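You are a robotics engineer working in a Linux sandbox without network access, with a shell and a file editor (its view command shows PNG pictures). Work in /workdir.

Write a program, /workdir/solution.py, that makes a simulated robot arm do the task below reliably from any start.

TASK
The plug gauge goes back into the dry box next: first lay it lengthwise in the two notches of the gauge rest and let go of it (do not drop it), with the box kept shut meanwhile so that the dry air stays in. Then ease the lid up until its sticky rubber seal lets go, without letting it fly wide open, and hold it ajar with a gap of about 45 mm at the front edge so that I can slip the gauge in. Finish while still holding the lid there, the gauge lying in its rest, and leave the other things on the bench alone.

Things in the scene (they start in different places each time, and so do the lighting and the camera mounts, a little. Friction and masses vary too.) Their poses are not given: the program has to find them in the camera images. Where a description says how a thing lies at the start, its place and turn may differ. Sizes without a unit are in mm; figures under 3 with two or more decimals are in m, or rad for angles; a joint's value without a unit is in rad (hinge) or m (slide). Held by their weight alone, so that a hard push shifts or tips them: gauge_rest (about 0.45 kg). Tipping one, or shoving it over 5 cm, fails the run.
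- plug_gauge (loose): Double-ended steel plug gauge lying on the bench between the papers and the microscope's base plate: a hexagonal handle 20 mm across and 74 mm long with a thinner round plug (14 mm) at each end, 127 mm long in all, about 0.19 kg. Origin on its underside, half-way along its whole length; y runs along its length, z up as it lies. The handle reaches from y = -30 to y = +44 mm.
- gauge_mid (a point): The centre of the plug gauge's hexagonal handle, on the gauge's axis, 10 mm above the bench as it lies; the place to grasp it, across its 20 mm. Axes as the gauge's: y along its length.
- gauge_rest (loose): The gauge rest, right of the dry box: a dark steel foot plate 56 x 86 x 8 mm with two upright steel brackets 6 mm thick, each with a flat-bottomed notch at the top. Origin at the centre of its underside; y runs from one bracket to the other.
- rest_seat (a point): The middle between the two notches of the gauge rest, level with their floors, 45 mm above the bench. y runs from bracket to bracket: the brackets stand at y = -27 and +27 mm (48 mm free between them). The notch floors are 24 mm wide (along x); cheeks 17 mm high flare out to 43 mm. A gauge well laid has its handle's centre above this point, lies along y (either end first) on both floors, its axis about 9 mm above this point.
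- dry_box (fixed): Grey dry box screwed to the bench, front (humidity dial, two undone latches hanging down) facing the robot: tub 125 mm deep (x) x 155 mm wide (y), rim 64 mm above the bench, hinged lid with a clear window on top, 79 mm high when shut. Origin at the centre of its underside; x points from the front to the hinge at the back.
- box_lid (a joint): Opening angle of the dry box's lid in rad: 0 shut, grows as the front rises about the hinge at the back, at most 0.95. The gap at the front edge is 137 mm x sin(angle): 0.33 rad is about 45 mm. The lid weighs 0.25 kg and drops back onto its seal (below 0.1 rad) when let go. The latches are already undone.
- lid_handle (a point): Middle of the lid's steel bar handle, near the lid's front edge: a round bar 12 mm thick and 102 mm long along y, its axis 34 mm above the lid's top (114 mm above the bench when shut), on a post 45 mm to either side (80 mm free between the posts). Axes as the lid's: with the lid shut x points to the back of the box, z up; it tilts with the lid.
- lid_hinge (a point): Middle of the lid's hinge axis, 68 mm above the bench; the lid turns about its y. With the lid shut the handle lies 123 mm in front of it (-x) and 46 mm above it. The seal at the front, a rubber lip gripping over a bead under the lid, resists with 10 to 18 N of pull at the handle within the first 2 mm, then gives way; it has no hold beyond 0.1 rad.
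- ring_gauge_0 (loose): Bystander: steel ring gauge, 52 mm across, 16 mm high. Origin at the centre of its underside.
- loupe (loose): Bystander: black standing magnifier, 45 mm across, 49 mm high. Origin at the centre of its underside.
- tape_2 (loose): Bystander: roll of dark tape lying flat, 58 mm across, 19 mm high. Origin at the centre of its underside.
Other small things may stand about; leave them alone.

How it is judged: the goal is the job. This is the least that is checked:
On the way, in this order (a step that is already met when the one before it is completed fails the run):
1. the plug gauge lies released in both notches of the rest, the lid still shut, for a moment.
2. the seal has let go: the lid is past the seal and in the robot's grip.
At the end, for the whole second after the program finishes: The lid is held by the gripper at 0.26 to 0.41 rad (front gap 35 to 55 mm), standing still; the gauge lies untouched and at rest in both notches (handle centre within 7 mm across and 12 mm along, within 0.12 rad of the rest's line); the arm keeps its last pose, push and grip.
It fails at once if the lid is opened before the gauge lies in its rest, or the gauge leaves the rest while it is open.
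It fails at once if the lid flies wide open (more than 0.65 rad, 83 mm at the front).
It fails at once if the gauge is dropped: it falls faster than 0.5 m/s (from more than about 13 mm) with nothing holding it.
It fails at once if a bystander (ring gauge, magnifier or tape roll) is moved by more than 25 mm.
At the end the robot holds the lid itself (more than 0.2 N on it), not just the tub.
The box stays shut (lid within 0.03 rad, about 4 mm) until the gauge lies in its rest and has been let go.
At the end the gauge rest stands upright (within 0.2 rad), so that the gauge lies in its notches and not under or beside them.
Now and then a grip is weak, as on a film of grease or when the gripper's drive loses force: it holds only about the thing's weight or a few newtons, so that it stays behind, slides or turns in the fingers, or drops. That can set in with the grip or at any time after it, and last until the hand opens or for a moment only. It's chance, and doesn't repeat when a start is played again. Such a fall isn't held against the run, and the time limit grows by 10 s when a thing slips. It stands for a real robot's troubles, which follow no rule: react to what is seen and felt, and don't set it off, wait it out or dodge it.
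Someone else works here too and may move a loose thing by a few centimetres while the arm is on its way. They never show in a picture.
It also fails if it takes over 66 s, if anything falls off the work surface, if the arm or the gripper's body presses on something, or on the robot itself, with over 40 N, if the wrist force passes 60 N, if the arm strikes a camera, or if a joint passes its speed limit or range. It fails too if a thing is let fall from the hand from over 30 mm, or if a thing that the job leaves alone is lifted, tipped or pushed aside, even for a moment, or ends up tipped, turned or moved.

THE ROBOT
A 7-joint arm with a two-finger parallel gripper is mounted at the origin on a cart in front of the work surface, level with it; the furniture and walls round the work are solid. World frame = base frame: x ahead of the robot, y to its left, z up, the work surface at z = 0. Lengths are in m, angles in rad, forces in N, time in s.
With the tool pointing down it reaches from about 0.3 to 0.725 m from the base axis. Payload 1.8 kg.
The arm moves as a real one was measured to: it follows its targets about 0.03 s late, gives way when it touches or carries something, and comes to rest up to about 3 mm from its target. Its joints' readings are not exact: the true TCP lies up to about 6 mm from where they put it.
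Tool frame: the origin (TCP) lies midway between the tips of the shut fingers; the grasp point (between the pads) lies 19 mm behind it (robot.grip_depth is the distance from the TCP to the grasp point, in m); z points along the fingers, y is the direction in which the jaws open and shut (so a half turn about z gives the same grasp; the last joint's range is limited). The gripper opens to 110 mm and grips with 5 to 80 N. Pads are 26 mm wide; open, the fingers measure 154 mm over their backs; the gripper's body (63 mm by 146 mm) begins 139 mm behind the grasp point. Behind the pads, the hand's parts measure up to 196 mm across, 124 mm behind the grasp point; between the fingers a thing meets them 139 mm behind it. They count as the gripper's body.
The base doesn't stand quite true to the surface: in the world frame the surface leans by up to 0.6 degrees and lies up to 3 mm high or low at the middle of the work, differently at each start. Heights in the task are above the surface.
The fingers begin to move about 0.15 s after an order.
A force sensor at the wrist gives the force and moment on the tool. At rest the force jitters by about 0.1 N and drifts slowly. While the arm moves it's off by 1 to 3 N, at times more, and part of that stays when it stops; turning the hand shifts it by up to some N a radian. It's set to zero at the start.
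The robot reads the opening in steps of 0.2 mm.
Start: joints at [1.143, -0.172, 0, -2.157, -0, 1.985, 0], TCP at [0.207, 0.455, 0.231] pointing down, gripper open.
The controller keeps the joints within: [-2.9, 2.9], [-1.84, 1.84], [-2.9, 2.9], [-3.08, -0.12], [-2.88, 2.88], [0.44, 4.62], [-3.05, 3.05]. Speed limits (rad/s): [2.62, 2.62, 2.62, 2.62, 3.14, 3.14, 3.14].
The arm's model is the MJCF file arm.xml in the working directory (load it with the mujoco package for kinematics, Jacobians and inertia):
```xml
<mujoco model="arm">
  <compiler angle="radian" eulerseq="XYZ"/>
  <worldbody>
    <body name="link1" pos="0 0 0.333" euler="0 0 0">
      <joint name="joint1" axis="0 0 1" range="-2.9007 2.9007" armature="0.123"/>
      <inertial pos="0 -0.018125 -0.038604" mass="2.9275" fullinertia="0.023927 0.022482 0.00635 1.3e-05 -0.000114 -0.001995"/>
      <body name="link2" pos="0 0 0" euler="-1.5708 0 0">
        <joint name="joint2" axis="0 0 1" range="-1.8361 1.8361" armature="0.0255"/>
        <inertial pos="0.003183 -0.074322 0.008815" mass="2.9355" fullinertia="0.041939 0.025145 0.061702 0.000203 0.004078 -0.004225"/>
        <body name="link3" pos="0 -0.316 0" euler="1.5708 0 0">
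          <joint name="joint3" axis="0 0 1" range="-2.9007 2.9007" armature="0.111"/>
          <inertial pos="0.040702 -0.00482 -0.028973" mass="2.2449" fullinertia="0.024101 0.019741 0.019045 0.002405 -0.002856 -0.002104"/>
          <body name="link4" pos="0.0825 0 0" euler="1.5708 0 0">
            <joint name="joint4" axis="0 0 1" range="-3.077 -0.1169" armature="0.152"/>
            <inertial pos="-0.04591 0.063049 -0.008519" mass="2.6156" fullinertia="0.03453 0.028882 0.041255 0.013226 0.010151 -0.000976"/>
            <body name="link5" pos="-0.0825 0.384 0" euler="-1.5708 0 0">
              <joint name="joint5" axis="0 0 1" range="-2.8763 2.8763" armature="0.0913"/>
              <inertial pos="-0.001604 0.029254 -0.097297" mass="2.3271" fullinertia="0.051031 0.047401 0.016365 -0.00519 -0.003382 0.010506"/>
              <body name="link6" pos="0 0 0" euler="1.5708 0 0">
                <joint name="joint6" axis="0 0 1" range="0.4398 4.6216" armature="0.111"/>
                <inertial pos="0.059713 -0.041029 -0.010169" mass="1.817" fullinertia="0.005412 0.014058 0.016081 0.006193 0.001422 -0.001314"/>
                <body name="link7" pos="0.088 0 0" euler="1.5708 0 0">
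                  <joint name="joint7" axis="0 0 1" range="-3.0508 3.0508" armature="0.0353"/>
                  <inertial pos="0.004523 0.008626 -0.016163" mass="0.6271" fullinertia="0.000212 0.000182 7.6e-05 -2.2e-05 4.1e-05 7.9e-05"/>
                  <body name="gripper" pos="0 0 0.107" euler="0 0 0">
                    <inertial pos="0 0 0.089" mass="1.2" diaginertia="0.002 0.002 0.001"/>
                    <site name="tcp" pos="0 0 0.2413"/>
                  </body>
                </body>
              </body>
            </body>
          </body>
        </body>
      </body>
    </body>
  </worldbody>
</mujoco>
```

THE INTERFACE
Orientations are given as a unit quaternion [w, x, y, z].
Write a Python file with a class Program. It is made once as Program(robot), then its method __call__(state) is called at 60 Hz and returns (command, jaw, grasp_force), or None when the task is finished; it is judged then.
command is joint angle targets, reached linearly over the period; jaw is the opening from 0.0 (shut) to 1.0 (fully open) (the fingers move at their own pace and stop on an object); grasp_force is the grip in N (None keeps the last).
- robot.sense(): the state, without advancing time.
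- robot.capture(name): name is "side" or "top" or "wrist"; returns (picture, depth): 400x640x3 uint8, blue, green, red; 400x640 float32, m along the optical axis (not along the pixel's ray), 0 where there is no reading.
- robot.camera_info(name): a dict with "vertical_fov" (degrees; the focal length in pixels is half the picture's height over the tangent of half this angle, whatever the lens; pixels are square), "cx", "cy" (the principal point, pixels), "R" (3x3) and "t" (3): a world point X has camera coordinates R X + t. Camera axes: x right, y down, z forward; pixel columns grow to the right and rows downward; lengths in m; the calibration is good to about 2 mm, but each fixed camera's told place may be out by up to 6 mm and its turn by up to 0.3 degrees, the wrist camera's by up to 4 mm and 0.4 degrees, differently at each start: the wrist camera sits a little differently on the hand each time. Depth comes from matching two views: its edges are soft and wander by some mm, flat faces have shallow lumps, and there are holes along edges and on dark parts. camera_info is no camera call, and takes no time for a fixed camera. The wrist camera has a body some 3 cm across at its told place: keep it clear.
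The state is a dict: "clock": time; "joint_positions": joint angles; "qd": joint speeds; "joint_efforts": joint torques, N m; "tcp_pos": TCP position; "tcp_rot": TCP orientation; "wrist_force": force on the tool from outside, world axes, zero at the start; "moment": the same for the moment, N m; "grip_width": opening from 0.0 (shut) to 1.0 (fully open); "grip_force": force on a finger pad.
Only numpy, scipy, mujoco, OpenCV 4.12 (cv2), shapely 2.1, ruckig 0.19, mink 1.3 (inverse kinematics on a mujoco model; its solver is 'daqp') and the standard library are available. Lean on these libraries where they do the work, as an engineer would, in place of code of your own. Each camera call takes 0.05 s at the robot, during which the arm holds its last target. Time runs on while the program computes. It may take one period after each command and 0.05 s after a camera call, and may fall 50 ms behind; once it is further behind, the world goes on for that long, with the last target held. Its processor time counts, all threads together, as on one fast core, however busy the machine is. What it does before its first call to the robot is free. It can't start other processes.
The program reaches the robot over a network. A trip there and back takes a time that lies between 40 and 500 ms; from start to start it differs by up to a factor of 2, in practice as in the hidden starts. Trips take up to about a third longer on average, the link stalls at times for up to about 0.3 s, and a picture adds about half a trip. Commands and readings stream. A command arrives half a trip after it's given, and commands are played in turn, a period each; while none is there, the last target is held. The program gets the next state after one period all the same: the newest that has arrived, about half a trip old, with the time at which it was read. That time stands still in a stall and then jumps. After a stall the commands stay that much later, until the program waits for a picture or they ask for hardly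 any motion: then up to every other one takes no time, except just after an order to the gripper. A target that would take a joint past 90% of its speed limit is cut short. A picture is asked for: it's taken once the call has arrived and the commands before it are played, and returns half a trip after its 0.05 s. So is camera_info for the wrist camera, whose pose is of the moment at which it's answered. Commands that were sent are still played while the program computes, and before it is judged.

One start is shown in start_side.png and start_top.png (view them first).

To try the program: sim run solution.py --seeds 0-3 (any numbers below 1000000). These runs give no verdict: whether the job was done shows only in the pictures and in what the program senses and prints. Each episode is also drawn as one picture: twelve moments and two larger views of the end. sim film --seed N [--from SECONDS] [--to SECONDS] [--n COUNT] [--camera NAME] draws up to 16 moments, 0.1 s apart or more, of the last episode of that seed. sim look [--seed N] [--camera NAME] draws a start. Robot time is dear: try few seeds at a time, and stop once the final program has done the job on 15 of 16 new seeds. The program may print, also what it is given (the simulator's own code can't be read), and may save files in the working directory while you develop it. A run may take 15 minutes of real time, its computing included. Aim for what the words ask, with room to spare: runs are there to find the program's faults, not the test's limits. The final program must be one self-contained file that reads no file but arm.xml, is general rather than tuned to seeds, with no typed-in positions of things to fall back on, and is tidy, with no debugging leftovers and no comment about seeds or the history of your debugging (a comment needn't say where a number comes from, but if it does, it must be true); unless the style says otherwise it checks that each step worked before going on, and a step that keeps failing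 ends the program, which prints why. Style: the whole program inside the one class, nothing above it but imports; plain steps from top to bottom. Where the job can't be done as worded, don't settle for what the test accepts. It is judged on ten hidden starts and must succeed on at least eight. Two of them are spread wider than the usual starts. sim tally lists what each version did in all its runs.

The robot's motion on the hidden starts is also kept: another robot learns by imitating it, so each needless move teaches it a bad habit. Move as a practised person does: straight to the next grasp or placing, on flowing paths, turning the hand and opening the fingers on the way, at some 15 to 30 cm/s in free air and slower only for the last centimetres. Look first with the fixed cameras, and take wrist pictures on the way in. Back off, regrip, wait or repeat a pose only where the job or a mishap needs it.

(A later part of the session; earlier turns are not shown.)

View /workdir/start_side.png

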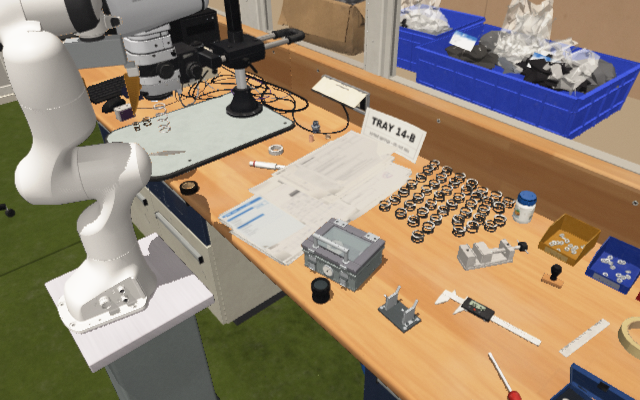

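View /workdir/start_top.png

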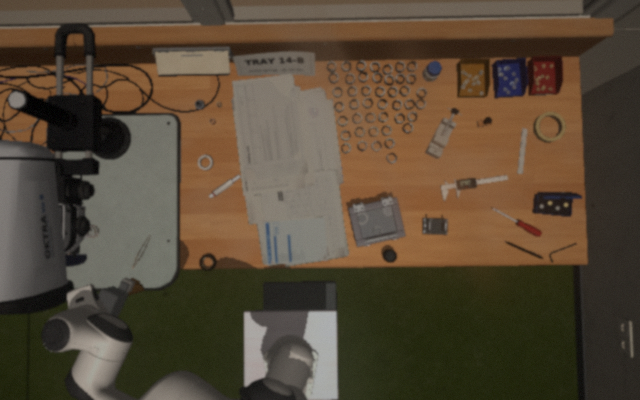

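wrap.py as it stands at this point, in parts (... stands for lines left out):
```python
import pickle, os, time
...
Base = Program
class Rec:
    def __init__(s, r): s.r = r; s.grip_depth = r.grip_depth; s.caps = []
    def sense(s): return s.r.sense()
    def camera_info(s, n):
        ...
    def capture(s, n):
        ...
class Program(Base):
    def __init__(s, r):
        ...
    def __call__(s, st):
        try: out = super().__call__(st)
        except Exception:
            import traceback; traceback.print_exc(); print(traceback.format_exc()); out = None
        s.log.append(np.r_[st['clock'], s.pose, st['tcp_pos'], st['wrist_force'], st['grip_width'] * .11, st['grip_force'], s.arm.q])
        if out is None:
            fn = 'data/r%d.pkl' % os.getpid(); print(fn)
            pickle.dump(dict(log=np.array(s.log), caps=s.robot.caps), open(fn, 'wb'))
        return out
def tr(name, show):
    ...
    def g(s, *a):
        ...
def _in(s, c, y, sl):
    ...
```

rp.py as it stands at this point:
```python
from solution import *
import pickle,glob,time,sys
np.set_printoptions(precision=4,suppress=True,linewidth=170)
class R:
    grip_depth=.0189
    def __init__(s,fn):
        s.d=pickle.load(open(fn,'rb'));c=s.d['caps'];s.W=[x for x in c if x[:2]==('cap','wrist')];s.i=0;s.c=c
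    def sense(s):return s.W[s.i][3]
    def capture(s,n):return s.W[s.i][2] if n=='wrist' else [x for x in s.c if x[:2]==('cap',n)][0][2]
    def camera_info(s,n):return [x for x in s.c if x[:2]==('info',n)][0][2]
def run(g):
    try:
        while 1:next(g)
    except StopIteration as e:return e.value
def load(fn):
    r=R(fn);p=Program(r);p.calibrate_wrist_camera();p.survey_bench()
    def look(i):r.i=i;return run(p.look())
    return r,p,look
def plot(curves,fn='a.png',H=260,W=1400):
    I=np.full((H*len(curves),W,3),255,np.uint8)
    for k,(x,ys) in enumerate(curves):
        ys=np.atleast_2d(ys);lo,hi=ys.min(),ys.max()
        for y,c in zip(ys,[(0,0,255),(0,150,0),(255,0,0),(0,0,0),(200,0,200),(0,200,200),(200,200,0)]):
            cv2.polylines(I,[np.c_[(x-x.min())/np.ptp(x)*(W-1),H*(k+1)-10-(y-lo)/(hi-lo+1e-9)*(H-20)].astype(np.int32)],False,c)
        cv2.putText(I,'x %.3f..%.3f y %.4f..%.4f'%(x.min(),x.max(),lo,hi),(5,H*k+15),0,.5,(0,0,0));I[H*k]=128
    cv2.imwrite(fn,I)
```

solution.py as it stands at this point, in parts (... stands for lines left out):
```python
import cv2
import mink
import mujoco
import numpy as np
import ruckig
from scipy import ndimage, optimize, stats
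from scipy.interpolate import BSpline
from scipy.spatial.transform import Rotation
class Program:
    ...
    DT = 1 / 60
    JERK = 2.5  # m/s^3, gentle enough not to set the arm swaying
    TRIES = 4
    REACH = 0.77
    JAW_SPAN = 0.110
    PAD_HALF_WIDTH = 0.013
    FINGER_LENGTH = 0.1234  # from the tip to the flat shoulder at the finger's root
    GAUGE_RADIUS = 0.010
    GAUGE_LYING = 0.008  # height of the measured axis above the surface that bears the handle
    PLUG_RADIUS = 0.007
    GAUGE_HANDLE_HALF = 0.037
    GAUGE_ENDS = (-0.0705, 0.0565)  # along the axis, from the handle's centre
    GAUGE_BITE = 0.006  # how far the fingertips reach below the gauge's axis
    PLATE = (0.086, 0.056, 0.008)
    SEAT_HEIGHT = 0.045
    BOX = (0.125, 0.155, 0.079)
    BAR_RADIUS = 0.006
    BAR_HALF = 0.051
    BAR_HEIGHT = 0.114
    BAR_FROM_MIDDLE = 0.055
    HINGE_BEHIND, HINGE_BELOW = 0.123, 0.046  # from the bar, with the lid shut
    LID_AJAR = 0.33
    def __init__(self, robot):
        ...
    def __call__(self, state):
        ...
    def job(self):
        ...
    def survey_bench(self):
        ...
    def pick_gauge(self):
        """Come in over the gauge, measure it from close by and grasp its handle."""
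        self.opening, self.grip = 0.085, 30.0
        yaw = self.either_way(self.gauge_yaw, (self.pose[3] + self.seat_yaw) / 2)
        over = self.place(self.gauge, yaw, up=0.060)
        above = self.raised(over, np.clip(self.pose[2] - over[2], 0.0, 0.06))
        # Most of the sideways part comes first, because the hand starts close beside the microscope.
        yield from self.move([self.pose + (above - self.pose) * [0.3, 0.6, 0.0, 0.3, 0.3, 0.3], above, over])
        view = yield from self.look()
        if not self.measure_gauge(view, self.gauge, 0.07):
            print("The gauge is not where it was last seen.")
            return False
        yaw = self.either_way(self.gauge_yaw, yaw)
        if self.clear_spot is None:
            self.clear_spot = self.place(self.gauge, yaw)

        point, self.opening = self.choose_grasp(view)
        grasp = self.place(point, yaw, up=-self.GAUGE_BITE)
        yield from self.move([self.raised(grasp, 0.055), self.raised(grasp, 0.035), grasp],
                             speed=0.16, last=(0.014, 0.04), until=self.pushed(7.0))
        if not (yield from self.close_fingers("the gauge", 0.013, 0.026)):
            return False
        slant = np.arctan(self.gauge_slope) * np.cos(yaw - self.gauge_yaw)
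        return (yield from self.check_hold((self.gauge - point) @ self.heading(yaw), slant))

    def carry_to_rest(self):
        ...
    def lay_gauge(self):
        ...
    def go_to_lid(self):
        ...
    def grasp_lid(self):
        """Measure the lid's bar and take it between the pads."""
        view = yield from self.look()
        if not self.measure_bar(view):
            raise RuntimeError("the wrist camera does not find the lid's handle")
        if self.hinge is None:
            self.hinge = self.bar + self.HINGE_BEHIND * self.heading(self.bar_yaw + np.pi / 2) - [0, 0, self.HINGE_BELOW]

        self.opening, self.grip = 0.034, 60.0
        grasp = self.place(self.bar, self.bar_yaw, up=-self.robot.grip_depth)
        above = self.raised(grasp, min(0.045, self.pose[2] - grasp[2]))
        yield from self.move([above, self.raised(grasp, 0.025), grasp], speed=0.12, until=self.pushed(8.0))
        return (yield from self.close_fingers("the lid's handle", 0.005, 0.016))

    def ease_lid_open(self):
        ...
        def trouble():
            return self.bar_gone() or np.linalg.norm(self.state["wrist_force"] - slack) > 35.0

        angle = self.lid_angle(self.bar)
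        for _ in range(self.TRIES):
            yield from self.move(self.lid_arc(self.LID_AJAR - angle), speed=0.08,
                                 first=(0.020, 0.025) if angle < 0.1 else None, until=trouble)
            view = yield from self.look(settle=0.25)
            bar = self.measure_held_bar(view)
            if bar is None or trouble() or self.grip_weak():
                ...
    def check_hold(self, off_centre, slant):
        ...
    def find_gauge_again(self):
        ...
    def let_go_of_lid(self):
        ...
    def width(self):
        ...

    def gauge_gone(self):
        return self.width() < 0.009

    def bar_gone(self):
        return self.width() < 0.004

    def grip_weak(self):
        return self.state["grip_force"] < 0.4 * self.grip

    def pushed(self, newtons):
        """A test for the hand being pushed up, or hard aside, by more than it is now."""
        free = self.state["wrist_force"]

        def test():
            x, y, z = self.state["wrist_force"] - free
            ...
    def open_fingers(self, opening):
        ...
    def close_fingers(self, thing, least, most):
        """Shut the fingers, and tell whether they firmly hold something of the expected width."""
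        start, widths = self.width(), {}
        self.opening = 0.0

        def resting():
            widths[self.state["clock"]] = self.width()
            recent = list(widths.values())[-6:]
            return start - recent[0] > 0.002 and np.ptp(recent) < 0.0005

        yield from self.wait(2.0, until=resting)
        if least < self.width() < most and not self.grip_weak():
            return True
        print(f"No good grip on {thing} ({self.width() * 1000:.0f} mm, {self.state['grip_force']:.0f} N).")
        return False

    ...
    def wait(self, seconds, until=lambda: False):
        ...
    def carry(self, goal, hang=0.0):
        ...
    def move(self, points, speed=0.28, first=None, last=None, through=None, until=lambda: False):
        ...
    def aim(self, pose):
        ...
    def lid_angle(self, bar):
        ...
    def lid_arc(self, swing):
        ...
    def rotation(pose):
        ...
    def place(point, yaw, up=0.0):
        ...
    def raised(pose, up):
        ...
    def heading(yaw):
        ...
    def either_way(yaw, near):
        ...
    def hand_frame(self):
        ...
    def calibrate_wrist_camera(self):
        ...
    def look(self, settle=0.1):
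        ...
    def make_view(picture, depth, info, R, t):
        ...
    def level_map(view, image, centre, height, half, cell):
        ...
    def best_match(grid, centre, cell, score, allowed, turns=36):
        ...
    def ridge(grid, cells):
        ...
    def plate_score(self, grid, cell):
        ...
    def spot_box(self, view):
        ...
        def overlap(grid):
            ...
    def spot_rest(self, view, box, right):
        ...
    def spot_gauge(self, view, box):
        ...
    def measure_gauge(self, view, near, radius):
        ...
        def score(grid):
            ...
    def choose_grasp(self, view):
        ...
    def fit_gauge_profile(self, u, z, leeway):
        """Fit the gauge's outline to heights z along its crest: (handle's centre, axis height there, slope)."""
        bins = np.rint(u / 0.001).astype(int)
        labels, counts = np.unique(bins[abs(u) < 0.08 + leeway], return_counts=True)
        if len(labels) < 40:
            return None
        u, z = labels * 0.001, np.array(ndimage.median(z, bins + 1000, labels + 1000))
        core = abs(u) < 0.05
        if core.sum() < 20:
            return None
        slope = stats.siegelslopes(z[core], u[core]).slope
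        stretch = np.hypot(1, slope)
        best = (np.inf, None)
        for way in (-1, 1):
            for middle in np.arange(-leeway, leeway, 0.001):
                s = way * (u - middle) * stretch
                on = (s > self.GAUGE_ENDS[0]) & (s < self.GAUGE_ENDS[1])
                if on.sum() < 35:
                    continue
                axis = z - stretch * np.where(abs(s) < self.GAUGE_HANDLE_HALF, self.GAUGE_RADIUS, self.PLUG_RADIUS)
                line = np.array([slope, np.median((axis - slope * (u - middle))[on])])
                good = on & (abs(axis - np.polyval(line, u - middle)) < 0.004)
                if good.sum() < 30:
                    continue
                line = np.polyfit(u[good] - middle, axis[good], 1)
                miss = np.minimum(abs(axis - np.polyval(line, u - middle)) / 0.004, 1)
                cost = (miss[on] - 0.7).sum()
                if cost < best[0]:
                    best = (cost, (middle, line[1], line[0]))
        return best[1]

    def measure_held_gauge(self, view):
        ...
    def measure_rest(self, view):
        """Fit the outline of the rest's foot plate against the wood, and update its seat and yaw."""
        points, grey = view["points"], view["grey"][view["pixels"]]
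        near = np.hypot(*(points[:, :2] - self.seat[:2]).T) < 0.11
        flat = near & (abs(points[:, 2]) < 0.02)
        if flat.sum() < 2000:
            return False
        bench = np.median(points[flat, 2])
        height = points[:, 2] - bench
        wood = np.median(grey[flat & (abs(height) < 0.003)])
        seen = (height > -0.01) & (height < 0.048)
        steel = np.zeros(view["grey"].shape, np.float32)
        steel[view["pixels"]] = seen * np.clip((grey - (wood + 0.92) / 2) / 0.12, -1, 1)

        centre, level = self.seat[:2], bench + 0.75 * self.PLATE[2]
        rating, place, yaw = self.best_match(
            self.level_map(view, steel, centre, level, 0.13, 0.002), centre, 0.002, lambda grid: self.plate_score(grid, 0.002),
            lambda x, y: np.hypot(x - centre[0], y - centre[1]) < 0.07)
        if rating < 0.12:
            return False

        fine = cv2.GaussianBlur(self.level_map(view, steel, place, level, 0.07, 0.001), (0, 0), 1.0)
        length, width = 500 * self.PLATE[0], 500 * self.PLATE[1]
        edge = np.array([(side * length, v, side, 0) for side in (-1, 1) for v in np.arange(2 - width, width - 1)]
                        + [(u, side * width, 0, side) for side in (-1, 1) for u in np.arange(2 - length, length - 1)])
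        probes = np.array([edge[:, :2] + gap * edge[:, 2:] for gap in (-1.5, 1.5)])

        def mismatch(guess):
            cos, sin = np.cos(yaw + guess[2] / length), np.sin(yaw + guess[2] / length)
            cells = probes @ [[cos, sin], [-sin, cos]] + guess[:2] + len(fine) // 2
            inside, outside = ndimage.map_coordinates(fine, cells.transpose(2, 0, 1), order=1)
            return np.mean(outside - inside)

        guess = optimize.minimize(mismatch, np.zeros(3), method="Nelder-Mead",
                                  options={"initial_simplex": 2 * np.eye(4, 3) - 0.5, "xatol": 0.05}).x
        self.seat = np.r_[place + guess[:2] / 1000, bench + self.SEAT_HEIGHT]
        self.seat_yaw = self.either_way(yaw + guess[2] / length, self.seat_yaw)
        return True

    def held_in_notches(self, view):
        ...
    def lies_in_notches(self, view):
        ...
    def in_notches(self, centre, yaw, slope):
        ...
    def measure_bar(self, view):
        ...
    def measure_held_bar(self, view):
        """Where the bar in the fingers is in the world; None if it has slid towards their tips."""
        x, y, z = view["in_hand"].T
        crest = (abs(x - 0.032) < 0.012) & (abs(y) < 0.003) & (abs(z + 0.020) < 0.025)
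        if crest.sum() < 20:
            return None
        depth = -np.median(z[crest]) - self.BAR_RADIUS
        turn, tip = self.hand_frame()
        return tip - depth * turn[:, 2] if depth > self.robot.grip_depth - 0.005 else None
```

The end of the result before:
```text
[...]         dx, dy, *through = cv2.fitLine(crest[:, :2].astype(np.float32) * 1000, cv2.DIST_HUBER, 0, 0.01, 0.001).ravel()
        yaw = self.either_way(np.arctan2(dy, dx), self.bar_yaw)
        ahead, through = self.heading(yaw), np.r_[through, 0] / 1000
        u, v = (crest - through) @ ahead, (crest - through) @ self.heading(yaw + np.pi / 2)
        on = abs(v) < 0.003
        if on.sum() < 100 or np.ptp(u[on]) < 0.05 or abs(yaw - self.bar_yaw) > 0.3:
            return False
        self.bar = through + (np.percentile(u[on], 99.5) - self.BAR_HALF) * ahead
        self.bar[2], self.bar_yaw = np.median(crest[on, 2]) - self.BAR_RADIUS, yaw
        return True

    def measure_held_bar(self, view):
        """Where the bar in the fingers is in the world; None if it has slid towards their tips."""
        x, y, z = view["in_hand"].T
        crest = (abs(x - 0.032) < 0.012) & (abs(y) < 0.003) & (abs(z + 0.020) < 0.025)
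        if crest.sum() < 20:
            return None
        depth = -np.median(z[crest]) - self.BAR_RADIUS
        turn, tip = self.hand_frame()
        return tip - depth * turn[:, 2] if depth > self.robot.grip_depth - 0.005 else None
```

```bash
cd /workdir; python - <<'E'
s=open('solution.py').read()
def rep(a,b):
    global s
    assert s.count(a)==1,(a,s.count(a)); s=s.replace(a,b)
rep('''        wood = np.median(grey[flat & (abs(height) < 0.003)])
        seen = (height > -0.01) & (height < 0.048)
        steel = np.zeros(view["grey"].shape, np.float32)
        steel[view["pixels"]] = seen * np.clip((grey - (wood + 0.92) / 2) / 0.12, -1, 1)
''','''        seen = (height > -0.01) & (height < 0.048)
        standing = near & seen & (height > 0.006)
        if standing.sum() < 200:
            return False
        wood, metal = np.median(grey[flat & (abs(height) < 0.003)]), np.percentile(grey[standing], 65)
        contrast = max(metal - wood, 0.1)
        steel = np.zeros(view["grey"].shape, np.float32)  # 1 on steel, -1 on wood, 0 where hidden
        steel[view["pixels"]] = seen * np.clip(4 * (grey - wood) / contrast - 2, -1, 1)
''')
rep("labels, counts = np.unique(bins[abs(u) < 0.08 + leeway], return_counts=True)","labels = np.unique(bins[abs(u) < 0.08 + leeway])")
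rep("length, width = 500 * self.PLATE[0], 500 * self.PLATE[1]\n","length, width = 500 * self.PLATE[0], 500 * self.PLATE[1]  # half sizes in mm\n")
open('solution.py','w').write(s)
open('soldbg.py','w').write(s.replace("        contrast = max","        print('  w/m %.2f %.2f'%(wood,metal),end='')\n        contrast = max").replace("        if rating < 0.12:","        print(' r %.2f'%rating,end='')\n        if rating < 0.12:"))
E
sed 's/from solution/from soldbg/' rp.py > rp2.py; cat > t8.py <<'E'
from rp2 import *
for f in[1716,1717,1718,1896,1897,1895,1900,1927,1930,2094,2261]:
    r,p,look=load('data/r%d.pkl'%f)
    for i in(2,3,4):print('',p.measure_rest(look(i)),p.seat[:2],end='')
    print()
E
python t8.py
(sed 's/^        yield from self.move(\[self.raised(grasp, 0.055)/        grasp[4] = 0.2; grasp[2] += 0.002\n&/' solution.py; cat wrap.py) > f8.py; sim run f8.py --seeds 48
```

```text
  w/m 0.53 1.05 r 0.61 True [ 0.4564 -0.5476]  w/m 0.53 1.05 r 0.23 True [ 0.4564 -0.5478]  w/m 0.53 1.05 r 0.43 True [ 0.4567 -0.5481]
  w/m 0.48 0.90 r 0.57 True [ 0.4078 -0.4702]  w/m 0.47 0.90 r 0.20 True [ 0.408  -0.4698]  w/m 0.47 0.92 r 0.42 True [ 0.408  -0.4699]
  w/m 0.49 1.07 r 0.64 True [ 0.5002 -0.4624]  w/m 0.49 1.06 r 0.20 True [ 0.5004 -0.462 ]  w/m 0.49 1.05 r 0.43 True [ 0.5007 -0.462 ]
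  w/m 0.51 1.03 r 0.38 True [ 0.4503 -0.4705]  w/m 0.50 1.02 r 0.25 True [ 0.45 -0.47]  w/m 0.50 1.02 r 0.44 True [ 0.45   -0.4702]
  w/m 0.50 1.04 r 0.41 True [ 0.434  -0.5136]  w/m 0.50 1.03 r 0.24 True [ 0.4346 -0.5134]  w/m 0.50 1.03 r 0.45 True [ 0.4347 -0.5136]
  w/m 0.49 0.94 r 0.51 True [ 0.4511 -0.5273]  w/m 0.49 0.94 r 0.24 True [ 0.4519 -0.5274]  w/m 0.49 0.95 r 0.42 True [ 0.4519 -0.5278]
  w/m 0.49 1.04 r 0.58 True [ 0.4683 -0.4566]  w/m 0.49 1.03 r 0.20 True [ 0.4679 -0.4561]  w/m 0.49 1.03 r 0.42 True [ 0.468  -0.4565]
  w/m 0.51 1.06 r 0.54 True [ 0.4963 -0.4657]  w/m 0.51 1.03 r 0.21 True [ 0.497 -0.465]  w/m 0.51 1.04 r 0.45 True [ 0.497  -0.4652]
  w/m 0.48 0.99 r 0.60 True [ 0.3802 -0.4719]  w/m 0.47 0.99 r 0.21 True [ 0.3803 -0.4719]  w/m 0.47 0.99 r 0.41 True [ 0.3803 -0.4722]
  w/m 0.48 1.02 r 0.55 True [ 0.4297 -0.4792]  w/m 0.48 1.02 r 0.23 True [ 0.4304 -0.4788]  w/m 0.48 1.02 r 0.42 True [ 0.4302 -0.4788]
  w/m 0.47 0.92 r 0.60 True [ 0.4509 -0.4852]  w/m 0.46 0.95 r 0.18 True [ 0.451  -0.4843]  w/m 0.47 0.93 r 0.41 True [ 0.451  -0.4847]
seed 48: ran (18.75 s, 0.46 s of it while the program computed)
  peaks (forces smoothed over 0.04 s; joint_speed as a share of its limit): {'wrist_N': 10.99, 'joint_speed': 0.44}; upsets: ['plug_gauge was moved 16 mm at 1.7 s']
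  printed:
    0.00 survey_bench None [0.5141 0.1977 0.008 ] 0.52 [ 0.4139 -0.4686  0.045 ] -1.57 [ 0.3503 -0.2814  0.114 ] -1.47
    3.03 measure_gauge True [0.5264 0.2183 0.0042] 0.554
    3.03 choose_grasp (array([0.5264, 0.2183, 0.0042]), np.float64(0.04)) 0.01
    9.12 measure_held_gauge (array([ 0.001 ,  0.    , -0.0053]), np.float64(0.1938958563982347)) w 18.7 [-0.2  0.1 -2. ]
    9.12 measure_rest True [ 0.4143 -0.4673  0.0463] -1.537
    11.17 measure_held_gauge (array([-0.001 ,  0.    , -0.0049]), np.float64(0.20539296455862652)) w 18.7 [-1.   0.4  3.3]
    11.17 measure_rest True [ 0.414  -0.4674  0.0458] -1.536
       in_notches True [-2.3 -0.6  7.7] -0.001
    11.73 measure_gauge True [ 0.4129 -0.4664  0.0534] 1.602
    11.73 measure_rest True [ 0.414  -0.4673  0.046 ] -1.532
       in_notches True [-1.  -1.1  7.4] -0.008
    13.77 measure_bar True [ 0.3523 -0.2746  0.1121] -1.461
    17.43 measure_held_bar [ 0.374  -0.2725  0.1497] w 8.0 [-0.8 -0.4 -1.3]
    The gauge lies in its rest and the lid is held 45 mm ajar.
    data/r2363.pkl
seed 48 drawn, picture: /workdir/pics/film_37_48.png
1 run
```

```bash
cd /workdir; sed -i 's/if rating < 0.12:/if rating < 0.08:/' solution.py; sim run solution.py --seeds 1000-1007
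```

```text
seed 1000: ran (19.69 s, 0.42 s of it while the program computed)
  peaks (forces smoothed over 0.04 s; joint_speed as a share of its limit): {'wrist_N': 10.5, 'joint_speed': 0.41}; upsets: ['plug_gauge was moved 30 mm at 1.7 s']
  printed:
    The gauge lies in its rest and the lid is held 44 mm ajar.
seed 1001: ran (18.67 s, 0.42 s of it while the program computed)
  peaks (forces smoothed over 0.04 s; joint_speed as a share of its limit): {'wrist_N': 10.78, 'joint_speed': 0.29}; upsets: ['plug_gauge was moved 31 mm at 1.9 s']
  printed:
    The gauge lies in its rest and the lid is held 44 mm ajar.
seed 1002: ran (18.22 s, 0.43 s of it while the program computed)
  peaks (forces smoothed over 0.04 s; joint_speed as a share of its limit): {'wrist_N': 10.35, 'joint_speed': 0.38}
  printed:
    The gauge lies in its rest and the lid is held 44 mm ajar.
seed 1003: ran (26.14 s, 0.43 s of it while the program computed)
  peaks (forces smoothed over 0.04 s; joint_speed as a share of its limit): {'wrist_N': 4.09, 'joint_speed': 0.37}; upsets: ['plug_gauge was moved 34 mm at 1.4 s']
  printed:
    No good grip on the lid's handle (5 mm, 60 N).
    No good grip on the lid's handle (5 mm, 60 N).
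    No good grip on the lid's handle (5 mm, 60 N).
    No good grip on the lid's handle (5 mm, 60 N).
    Stopped: the lid could not be held ajar.
seed 1004: ran (18.26 s, 0.37 s of it while the program computed)
  peaks (forces smoothed over 0.04 s; joint_speed as a share of its limit): {'wrist_N': 10.59, 'joint_speed': 0.43}; upsets: ['plug_gauge was moved 32 mm at 1.3 s']
  printed:
    The gauge lies in its rest and the lid is held 44 mm ajar.
seed 1005: ran (19.05 s, 0.42 s of it while the program computed)
  peaks (forces smoothed over 0.04 s; joint_speed as a share of its limit): {'wrist_N': 11.19, 'joint_speed': 0.4}
  printed:
    The gauge lies in its rest and the lid is held 44 mm ajar.
seed 1006: ran (19.17 s, 0.39 s of it while the program computed)
  peaks (forces smoothed over 0.04 s; joint_speed as a share of its limit): {'wrist_N': 10.21, 'joint_speed': 0.47}; upsets: ['plug_gauge was moved 27 mm at 2.1 s']
  printed:
    The gauge lies in its rest and the lid is held 43 mm ajar.
seed 1007: ran (18.72 s, 0.41 s of it while the program computed)
  peaks (forces smoothed over 0.04 s; joint_speed as a share of its limit): {'wrist_N': 10.84, 'joint_speed': 0.43}; upsets: ['plug_gauge was moved 19 mm at 1.0 s']
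  printed:
    The gauge lies in its rest and the lid is held 44 mm ajar.
seed 1000 drawn, picture: /workdir/pics/film_45_1000.png
seed 1001 drawn, picture: /workdir/pics/film_45_1001.png
seed 1002 drawn, picture: /workdir/pics/film_45_1002.png
seed 1003 drawn, picture: /workdir/pics/film_45_1003.png
seed 1004 drawn, picture: /workdir/pics/film_45_1004.png
seed 1005 drawn, picture: /workdir/pics/film_45_1005.png
seed 1006 drawn, picture: /workdir/pics/film_45_1006.png
seed 1007 drawn, picture: /workdir/pics/film_45_1007.png
8 run
```

```bash
cd /workdir; cat solution.py wrap.py > dev.py; sim run dev.py --seeds 1003
```

View /workdir/pics/film_45_1003.png

```text
seed 1003: ran (18.67 s, 0.4 s of it while the program computed)
  peaks (forces smoothed over 0.04 s; joint_speed as a share of its limit): {'wrist_N': 10.67, 'joint_speed': 0.37}; upsets: ['plug_gauge was moved 34 mm at 1.4 s']
  printed:
    0.00 survey_bench None [0.5094 0.2958 0.008 ] 1.31 [ 0.4108 -0.4521  0.045 ] -1.48 [ 0.3234 -0.2782  0.114 ] -1.52
    2.76 measure_gauge True [0.487  0.3153 0.0117] 1.324
    2.76 choose_grasp (array([0.487 , 0.3153, 0.0117]), np.float64(0.04)) 0.0
    8.92 measure_held_gauge (array([ 0.002 ,  0.    , -0.0067]), np.float64(0.0023244360886126615)) w 18.7 [-0.1  0.1 -1.7]
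    8.92 measure_rest True [ 0.411  -0.4591  0.0464] -1.465
    10.99 measure_held_gauge (array([ 0.002 ,  0.    , -0.0068]), np.float64(-0.00010114480662189739)) w 18.7 [-0.7  0.9  3.5]
    10.99 measure_rest True [ 0.4108 -0.4585  0.0457] -1.458
       in_notches True [-0.2 -0.2  7.8] -0.007
    11.59 measure_gauge True [ 0.4106 -0.4586  0.0536] 1.682
    11.59 measure_rest True [ 0.4109 -0.4587  0.0459] -1.453
       in_notches True [-0.2 -0.3  7.7] -0.007
    13.64 measure_bar True [ 0.3269 -0.2834  0.114 ] -1.467
    17.35 measure_held_bar [ 0.3482 -0.2819  0.1507] w 8.0 [-0.2 -0.7 -1.4]
    The gauge lies in its rest and the lid is held 44 mm ajar.
    data/r2536.pkl
seed 1003 drawn, picture: /workdir/pics/film_46_1003.png
1 run
```

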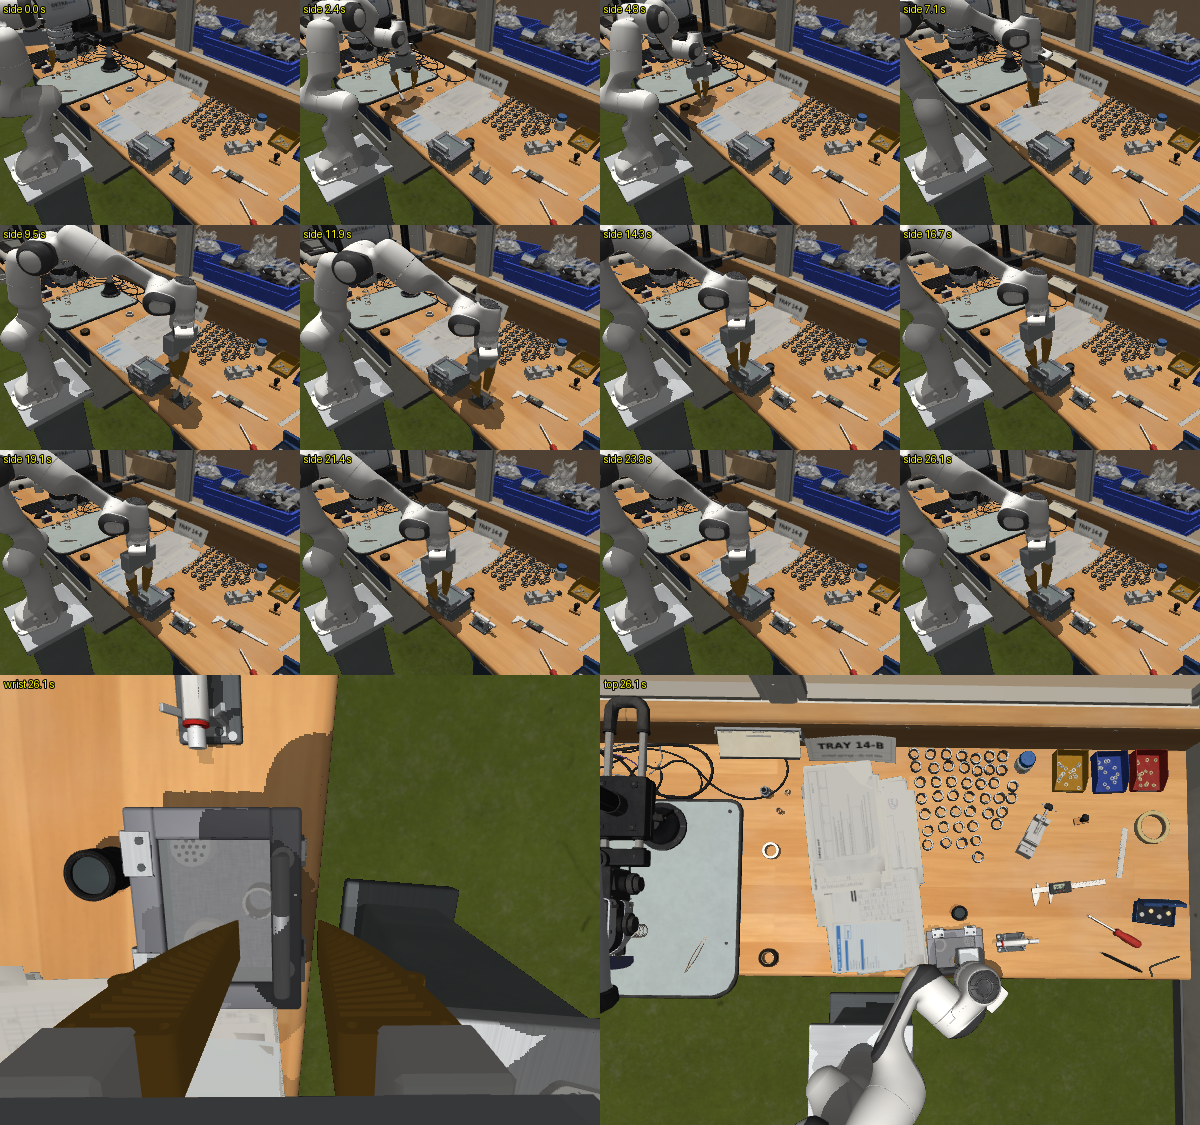

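```bash
cd /workdir; (cat solution.py; cat <<'E'

Base=Program
class Program(Base):
    def job(s):
        s.calibrate_wrist_camera();s.survey_bench()
        over=s.place(s.bar,s.bar_yaw,up=.04);s.opening=.05
        yield from s.move([s.raised(over,.08),over]);v=yield from s.look();s.measure_bar(v)
        for d,dy,dx in[(19,0,0),(13,0,0),(16,0,0),(22,0,0),(25,0,0),(19,.015,0),(19,-.015,0),(19,.04,0),(19,0,.002),(19,0,-.002)]:
            yield from s.open_fingers(.034)
            yield from s.move([s.place(s.bar+[dx,0,0],s.bar_yaw+dy,up=-d/1000)],speed=.1);w=[]
            for g in(60,45,30):
                s.grip=g;s.opening=0;yield from s.wait(.5);w.append(round(s.width()*1000,1))
            s.grip=60;print(d,dy,dx,w)
E
) > f9.py; sim run f9.py --seeds 1003
```

```text
seed 1003: ran (29.33 s, 0.14 s of it while the program computed)
  peaks (forces smoothed over 0.04 s; joint_speed as a share of its limit): {'wrist_N': 9.33, 'joint_speed': 0.34}
  printed:
    19 0 0 [8.0, 8.5, 8.7]
    13 0 0 [8.0, 8.5, 9.0]
    16 0 0 [8.0, 8.5, 9.0]
    22 0 0 [8.0, 8.5, 9.0]
    25 0 0 [8.0, 8.5, 9.0]
    19 0.015 0 [8.0, 8.5, 9.0]
    19 -0.015 0 [8.0, 8.5, 8.7]
    19 0.04 0 [8.0, 8.5, 9.0]
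    19 0 0.002 [8.0, 8.5, 8.7]
    19 0 -0.002 [8.0, 8.5, 8.7]
seed 1003 drawn, picture: /workdir/pics/film_47_1003.png
1 run
```

```bash
cd /workdir; python - <<'E'
s=open('solution.py').read()
def rep(a,b):
    global s
    assert s.count(a)==1,(a,s.count(a)); s=s.replace(a,b)
rep('''    def grip_weak(self):
        return self.state["grip_force"] < 0.4 * self.grip

''','')
rep(" or self.grip_weak():",":")
rep(" and not self.grip_weak():",":")
rep("whether they firmly hold something","whether they hold something")
rep('''        print(f"No good grip on {thing} ({self.width() * 1000:.0f} mm, {self.state['grip_force']:.0f} N).")''','''        print(f"The fingers missed {thing}: they stopped at {self.width() * 1000:.0f} mm.")''')
rep("0.005, 0.016))","0.0025, 0.016))")
rep("self.width() < 0.004","self.width() < 0.0025")
rep("0.013, 0.026))","0.010, 0.026))")
rep("self.width() < 0.009","self.width() < 0.007")
rep("0.034, 60.0","0.034, 50.0")
rep("self.robot.grip_depth - 0.005","self.robot.grip_depth - 0.004")
open('solution.py','w').write(s)
E
sim run solution.py --seeds 2000-2007 | grep -v drawn
```

```text
seed 2000: ran (18.82 s, 0.46 s of it while the program computed)
  peaks (forces smoothed over 0.04 s; joint_speed as a share of its limit): {'wrist_N': 11.41, 'joint_speed': 0.39}; upsets: ['plug_gauge was moved 18 mm at 1.4 s']
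  printed:
    The gauge lies in its rest and the lid is held 44 mm ajar.
seed 2001: ran (19.12 s, 0.45 s of it while the program computed)
  peaks (forces smoothed over 0.04 s; joint_speed as a share of its limit): {'wrist_N': 10.54, 'joint_speed': 0.34}
  printed:
    The gauge lies in its rest and the lid is held 44 mm ajar.
seed 2002: ran (18.83 s, 0.4 s of it while the program computed)
  peaks (forces smoothed over 0.04 s; joint_speed as a share of its limit): {'wrist_N': 10.48, 'joint_speed': 0.38}
  printed:
    The gauge lies in its rest and the lid is held 44 mm ajar.
seed 2003: ran (18.84 s, 0.44 s of it while the program computed)
  peaks (forces smoothed over 0.04 s; joint_speed as a share of its limit): {'wrist_N': 10.78, 'joint_speed': 0.42}
  printed:
    The gauge lies in its rest and the lid is held 44 mm ajar.
seed 2004: ran (19.52 s, 0.38 s of it while the program computed)
  peaks (forces smoothed over 0.04 s; joint_speed as a share of its limit): {'wrist_N': 10.49, 'joint_speed': 0.44}; upsets: ['plug_gauge was moved 35 mm at 1.9 s']
  printed:
    The gauge lies in its rest and the lid is held 44 mm ajar.
seed 2005: ran (18.06 s, 0.31 s of it while the program computed)
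  peaks (forces smoothed over 0.04 s; joint_speed as a share of its limit): {'wrist_N': 10.47, 'joint_speed': 0.35}; upsets: ['plug_gauge was moved 27 mm at 1.5 s']
  printed:
    The gauge lies in its rest and the lid is held 44 mm ajar.
seed 2006: ran (18.99 s, 0.33 s of it while the program computed)
  peaks (forces smoothed over 0.04 s; joint_speed as a share of its limit): {'wrist_N': 10.01, 'joint_speed': 0.29}; upsets: ['plug_gauge was moved 24 mm at 1.8 s']
  printed:
    The gauge lies in its rest and the lid is held 44 mm ajar.
seed 2007: ran (18.44 s, 0.28 s of it while the program computed)
  peaks (forces smoothed over 0.04 s; joint_speed as a share of its limit): {'wrist_N': 11.22, 'joint_speed': 0.27}; upsets: ['plug_gauge was moved 34 mm at 1.4 s']
  printed:
    The gauge lies in its rest and the lid is held 45 mm ajar.
8 run
```

```bash
cd /workdir; sim run solution.py --seeds 2008-2015 | grep -v drawn; python - <<'E'
import cv2,glob,numpy as np
f=[glob.glob('pics/film_*_%d.png'%s)[0] for s in range(2000,2016)]
I=[]
for x in f:
    im=cv2.imread(x);I.append(np.hstack([cv2.resize(im[540:675,990:1130],(290,280)),cv2.resize(im[675:1045,170:430],(197,280))]))
cv2.imwrite('a.png',np.vstack([np.hstack(I[i:i+4]) for i in range(0,16,4)]))
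E
```

View /workdir/a.png

```text
seed 2008: ran (23.6 s, 0.68 s of it while the program computed)
  peaks (forces smoothed over 0.04 s; joint_speed as a share of its limit): {'wrist_N': 11.43, 'joint_speed': 0.37}
  printed:
    The gauge slipped out of the fingers.
    The gauge lies in its rest and the lid is held 43 mm ajar.
seed 2009: ran (18.67 s, 0.34 s of it while the program computed)
  peaks (forces smoothed over 0.04 s; joint_speed as a share of its limit): {'wrist_N': 11.48, 'joint_speed': 0.36}; upsets: ['plug_gauge was moved 31 mm at 1.5 s']
  printed:
    The gauge lies in its rest and the lid is held 44 mm ajar.
seed 2010: ran (18.88 s, 0.53 s of it while the program computed)
  peaks (forces smoothed over 0.04 s; joint_speed as a share of its limit): {'wrist_N': 11.02, 'joint_speed': 0.37}
  printed:
    The gauge lies in its rest and the lid is held 44 mm ajar.
seed 2011: ran (19.99 s, 0.44 s of it while the program computed)
  peaks (forces smoothed over 0.04 s; joint_speed as a share of its limit): {'wrist_N': 10.74, 'joint_speed': 0.34}; upsets: ['plug_gauge was moved 30 mm at 1.4 s']
  printed:
    The gauge is not down in both notches; lifting it to try again.
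    The gauge lies in its rest and the lid is held 44 mm ajar.
seed 2012: ran (18.36 s, 0.42 s of it while the program computed)
  peaks (forces smoothed over 0.04 s; joint_speed as a share of its limit): {'wrist_N': 11.05, 'joint_speed': 0.41}
  printed:
    The gauge lies in its rest and the lid is held 44 mm ajar.
seed 2013: ran (18.87 s, 0.35 s of it while the program computed)
  peaks (forces smoothed over 0.04 s; joint_speed as a share of its limit): {'wrist_N': 10.73, 'joint_speed': 0.45}; upsets: ['plug_gauge was moved 24 mm at 2.0 s']
  printed:
    The gauge lies in its rest and the lid is held 44 mm ajar.
seed 2014: ran (18.54 s, 0.38 s of it while the program computed)
  peaks (forces smoothed over 0.04 s; joint_speed as a share of its limit): {'wrist_N': 11.02, 'joint_speed': 0.38}; upsets: ['plug_gauge was moved 28 mm at 1.5 s']
  printed:
    The gauge lies in its rest and the lid is held 44 mm ajar.
seed 2015: ran (18.78 s, 0.53 s of it while the program computed)
  peaks (forces smoothed over 0.04 s; joint_speed as a share of its limit): {'wrist_N': 10.1, 'joint_speed': 0.37}; upsets: ['plug_gauge was moved 31 mm at 2.1 s']
  printed:
    The gauge lies in its rest and the lid is held 44 mm ajar.
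8 run
```

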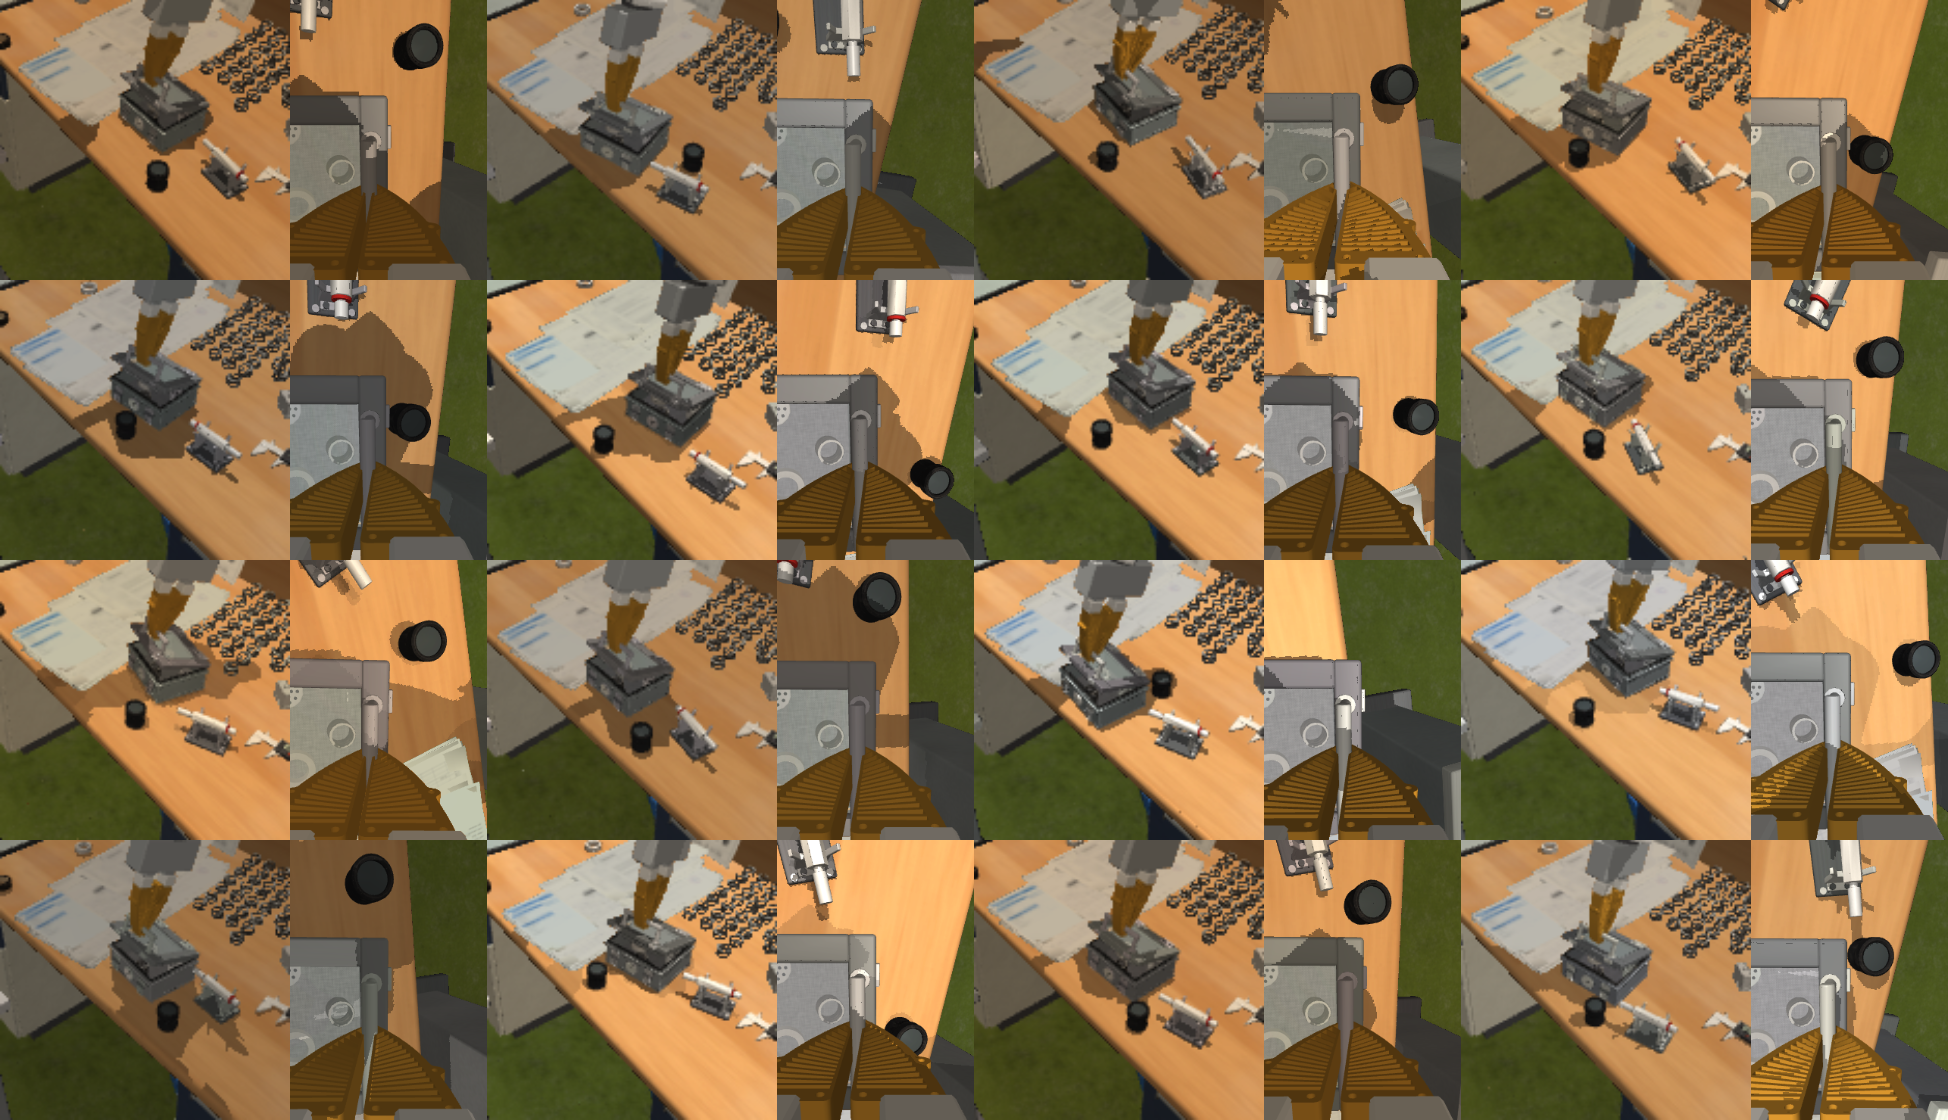

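```bash
cd /workdir; sim film --seed 2008 --from 4 --to 11.5 --n 16 --camera wrist; sim film --seed 2011 --from 8.7 --to 12.5 --n 16 --camera wrist; sim tally | tail -8
```

```text
picture: /workdir/pics/part_0_2008.png
picture: /workdir/pics/part_1_2011.png
version 15, f6.py: 1 runs, on seeds 46; peak wrist force 11 N, highest fall 0 mm, largest shift of a thing to be left alone 0 mm
version 16, f7.py: 1 runs, on seeds 47; peak wrist force 17 N, highest fall 12 mm, largest shift of a thing to be left alone 0 mm
version 17, f7.py: 1 runs, on seeds 47; peak wrist force 16 N, highest fall 8 mm, largest shift of a thing to be left alone 0 mm
version 18, f8.py: 1 runs, on seeds 48; peak wrist force 11 N, highest fall 0 mm, largest shift of a thing to be left alone 0 mm
version 19, solution.py: 8 runs, on seeds 1000-1007; peak wrist force 11 N, highest fall 0 mm, largest shift of a thing to be left alone 0 mm
version 20, dev.py: 1 runs, on seeds 1003; peak wrist force 11 N, highest fall 0 mm, largest shift of a thing to be left alone 0 mm
version 21, f9.py: 1 runs, on seeds 1003; peak wrist force 9 N, highest fall 0 mm, largest shift of a thing to be left alone 0 mm
version 22, solution.py as it stands: 16 runs, on seeds 2000-2015; peak wrist force 12 N, highest fall 0 mm, largest shift of a thing to be left alone 0 mm
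```

View /workdir/pics/part_0_2008.png

View /workdir/pics/part_1_2011.png

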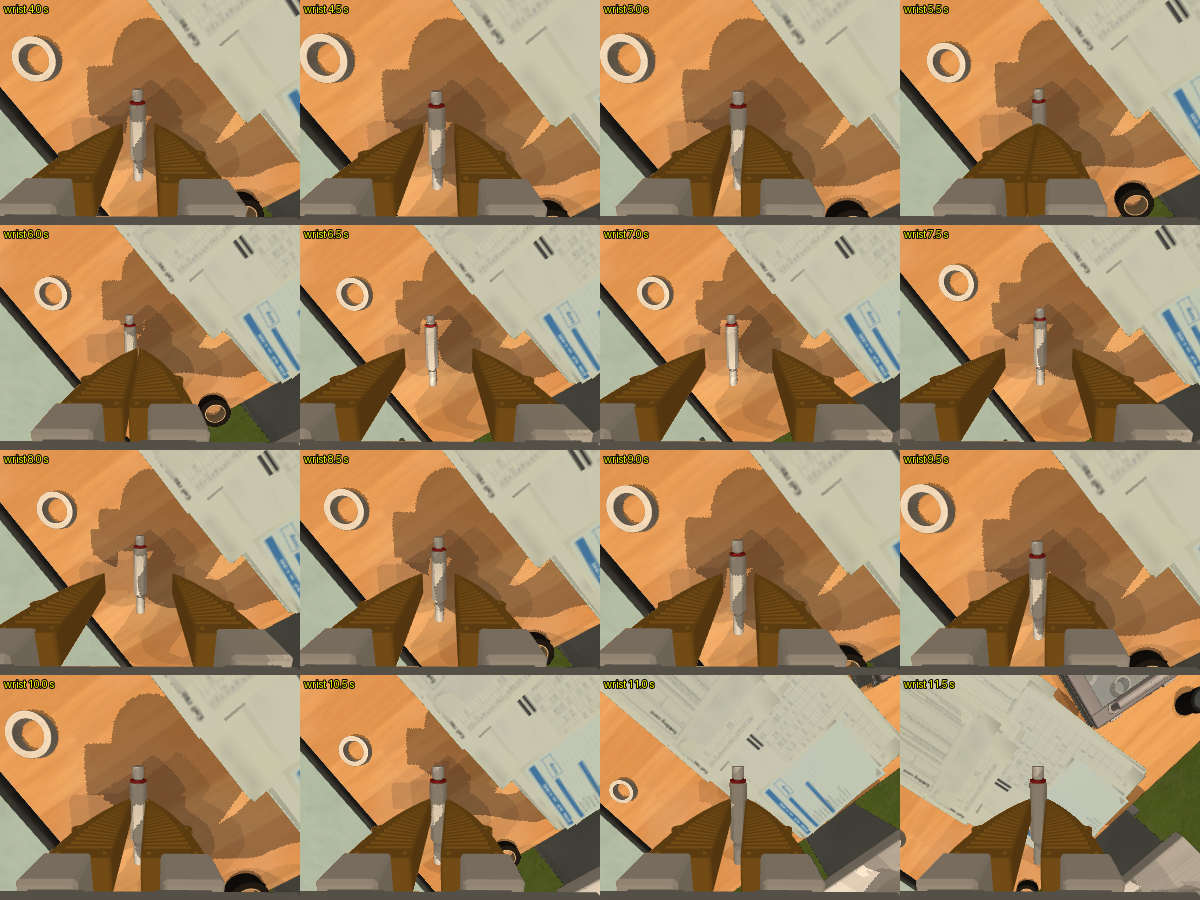

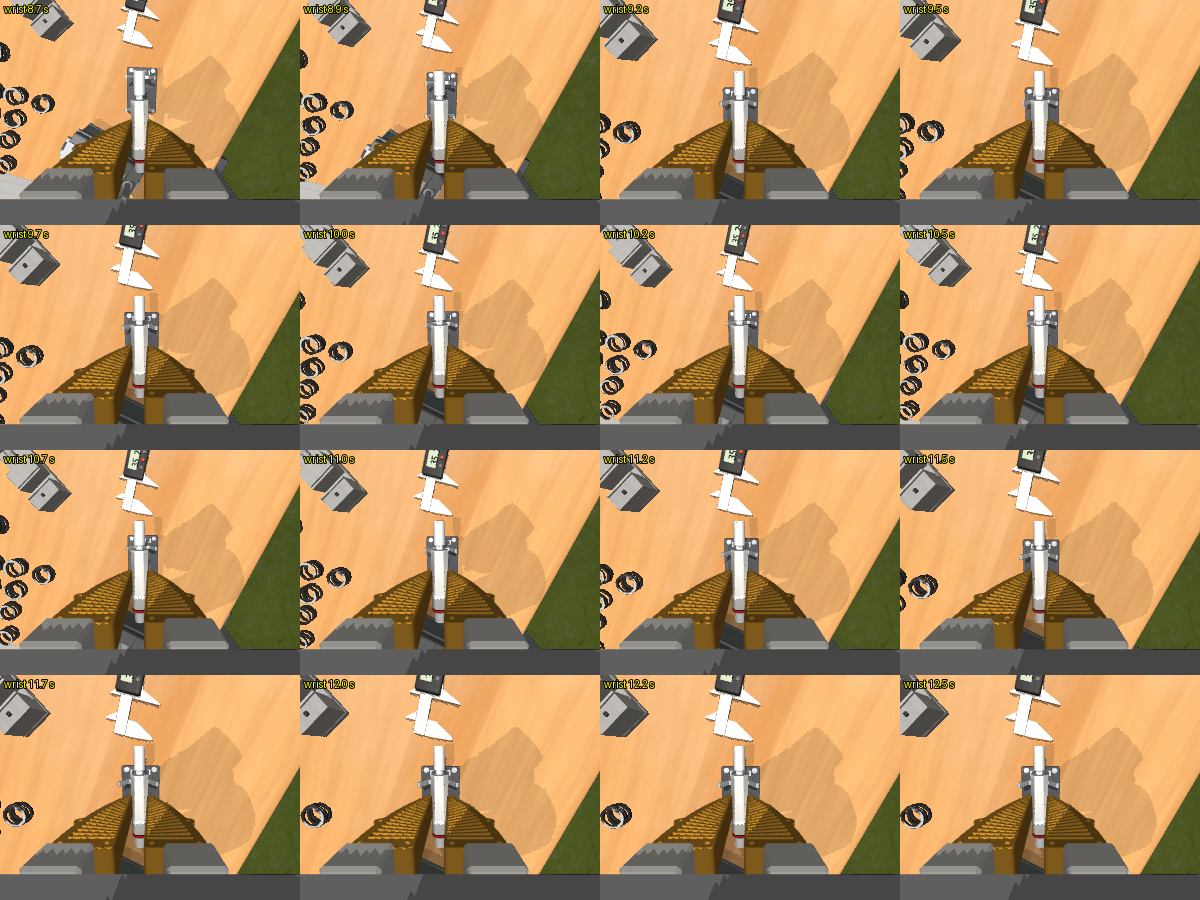

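```bash
cd /workdir; rm -rf data __pycache__ a.png a2.png b.png c.png w?.png core.py dev.py ex.py f?.py fault.py grab.py rp.py rp2.py show.py soldbg.py t?.py v.py v?.py wrap.py; ls; sim tally | tail -1; grep -n -i "seed\|debug" solution.py
```

```text
arm.xml
pics
solution.py
start_side.png
start_top.png
version 22, solution.py as it stands: 16 runs, on seeds 2000-2015; peak wrist force 12 N, highest fall 0 mm, largest shift of a thing to be left alone 0 mm
```

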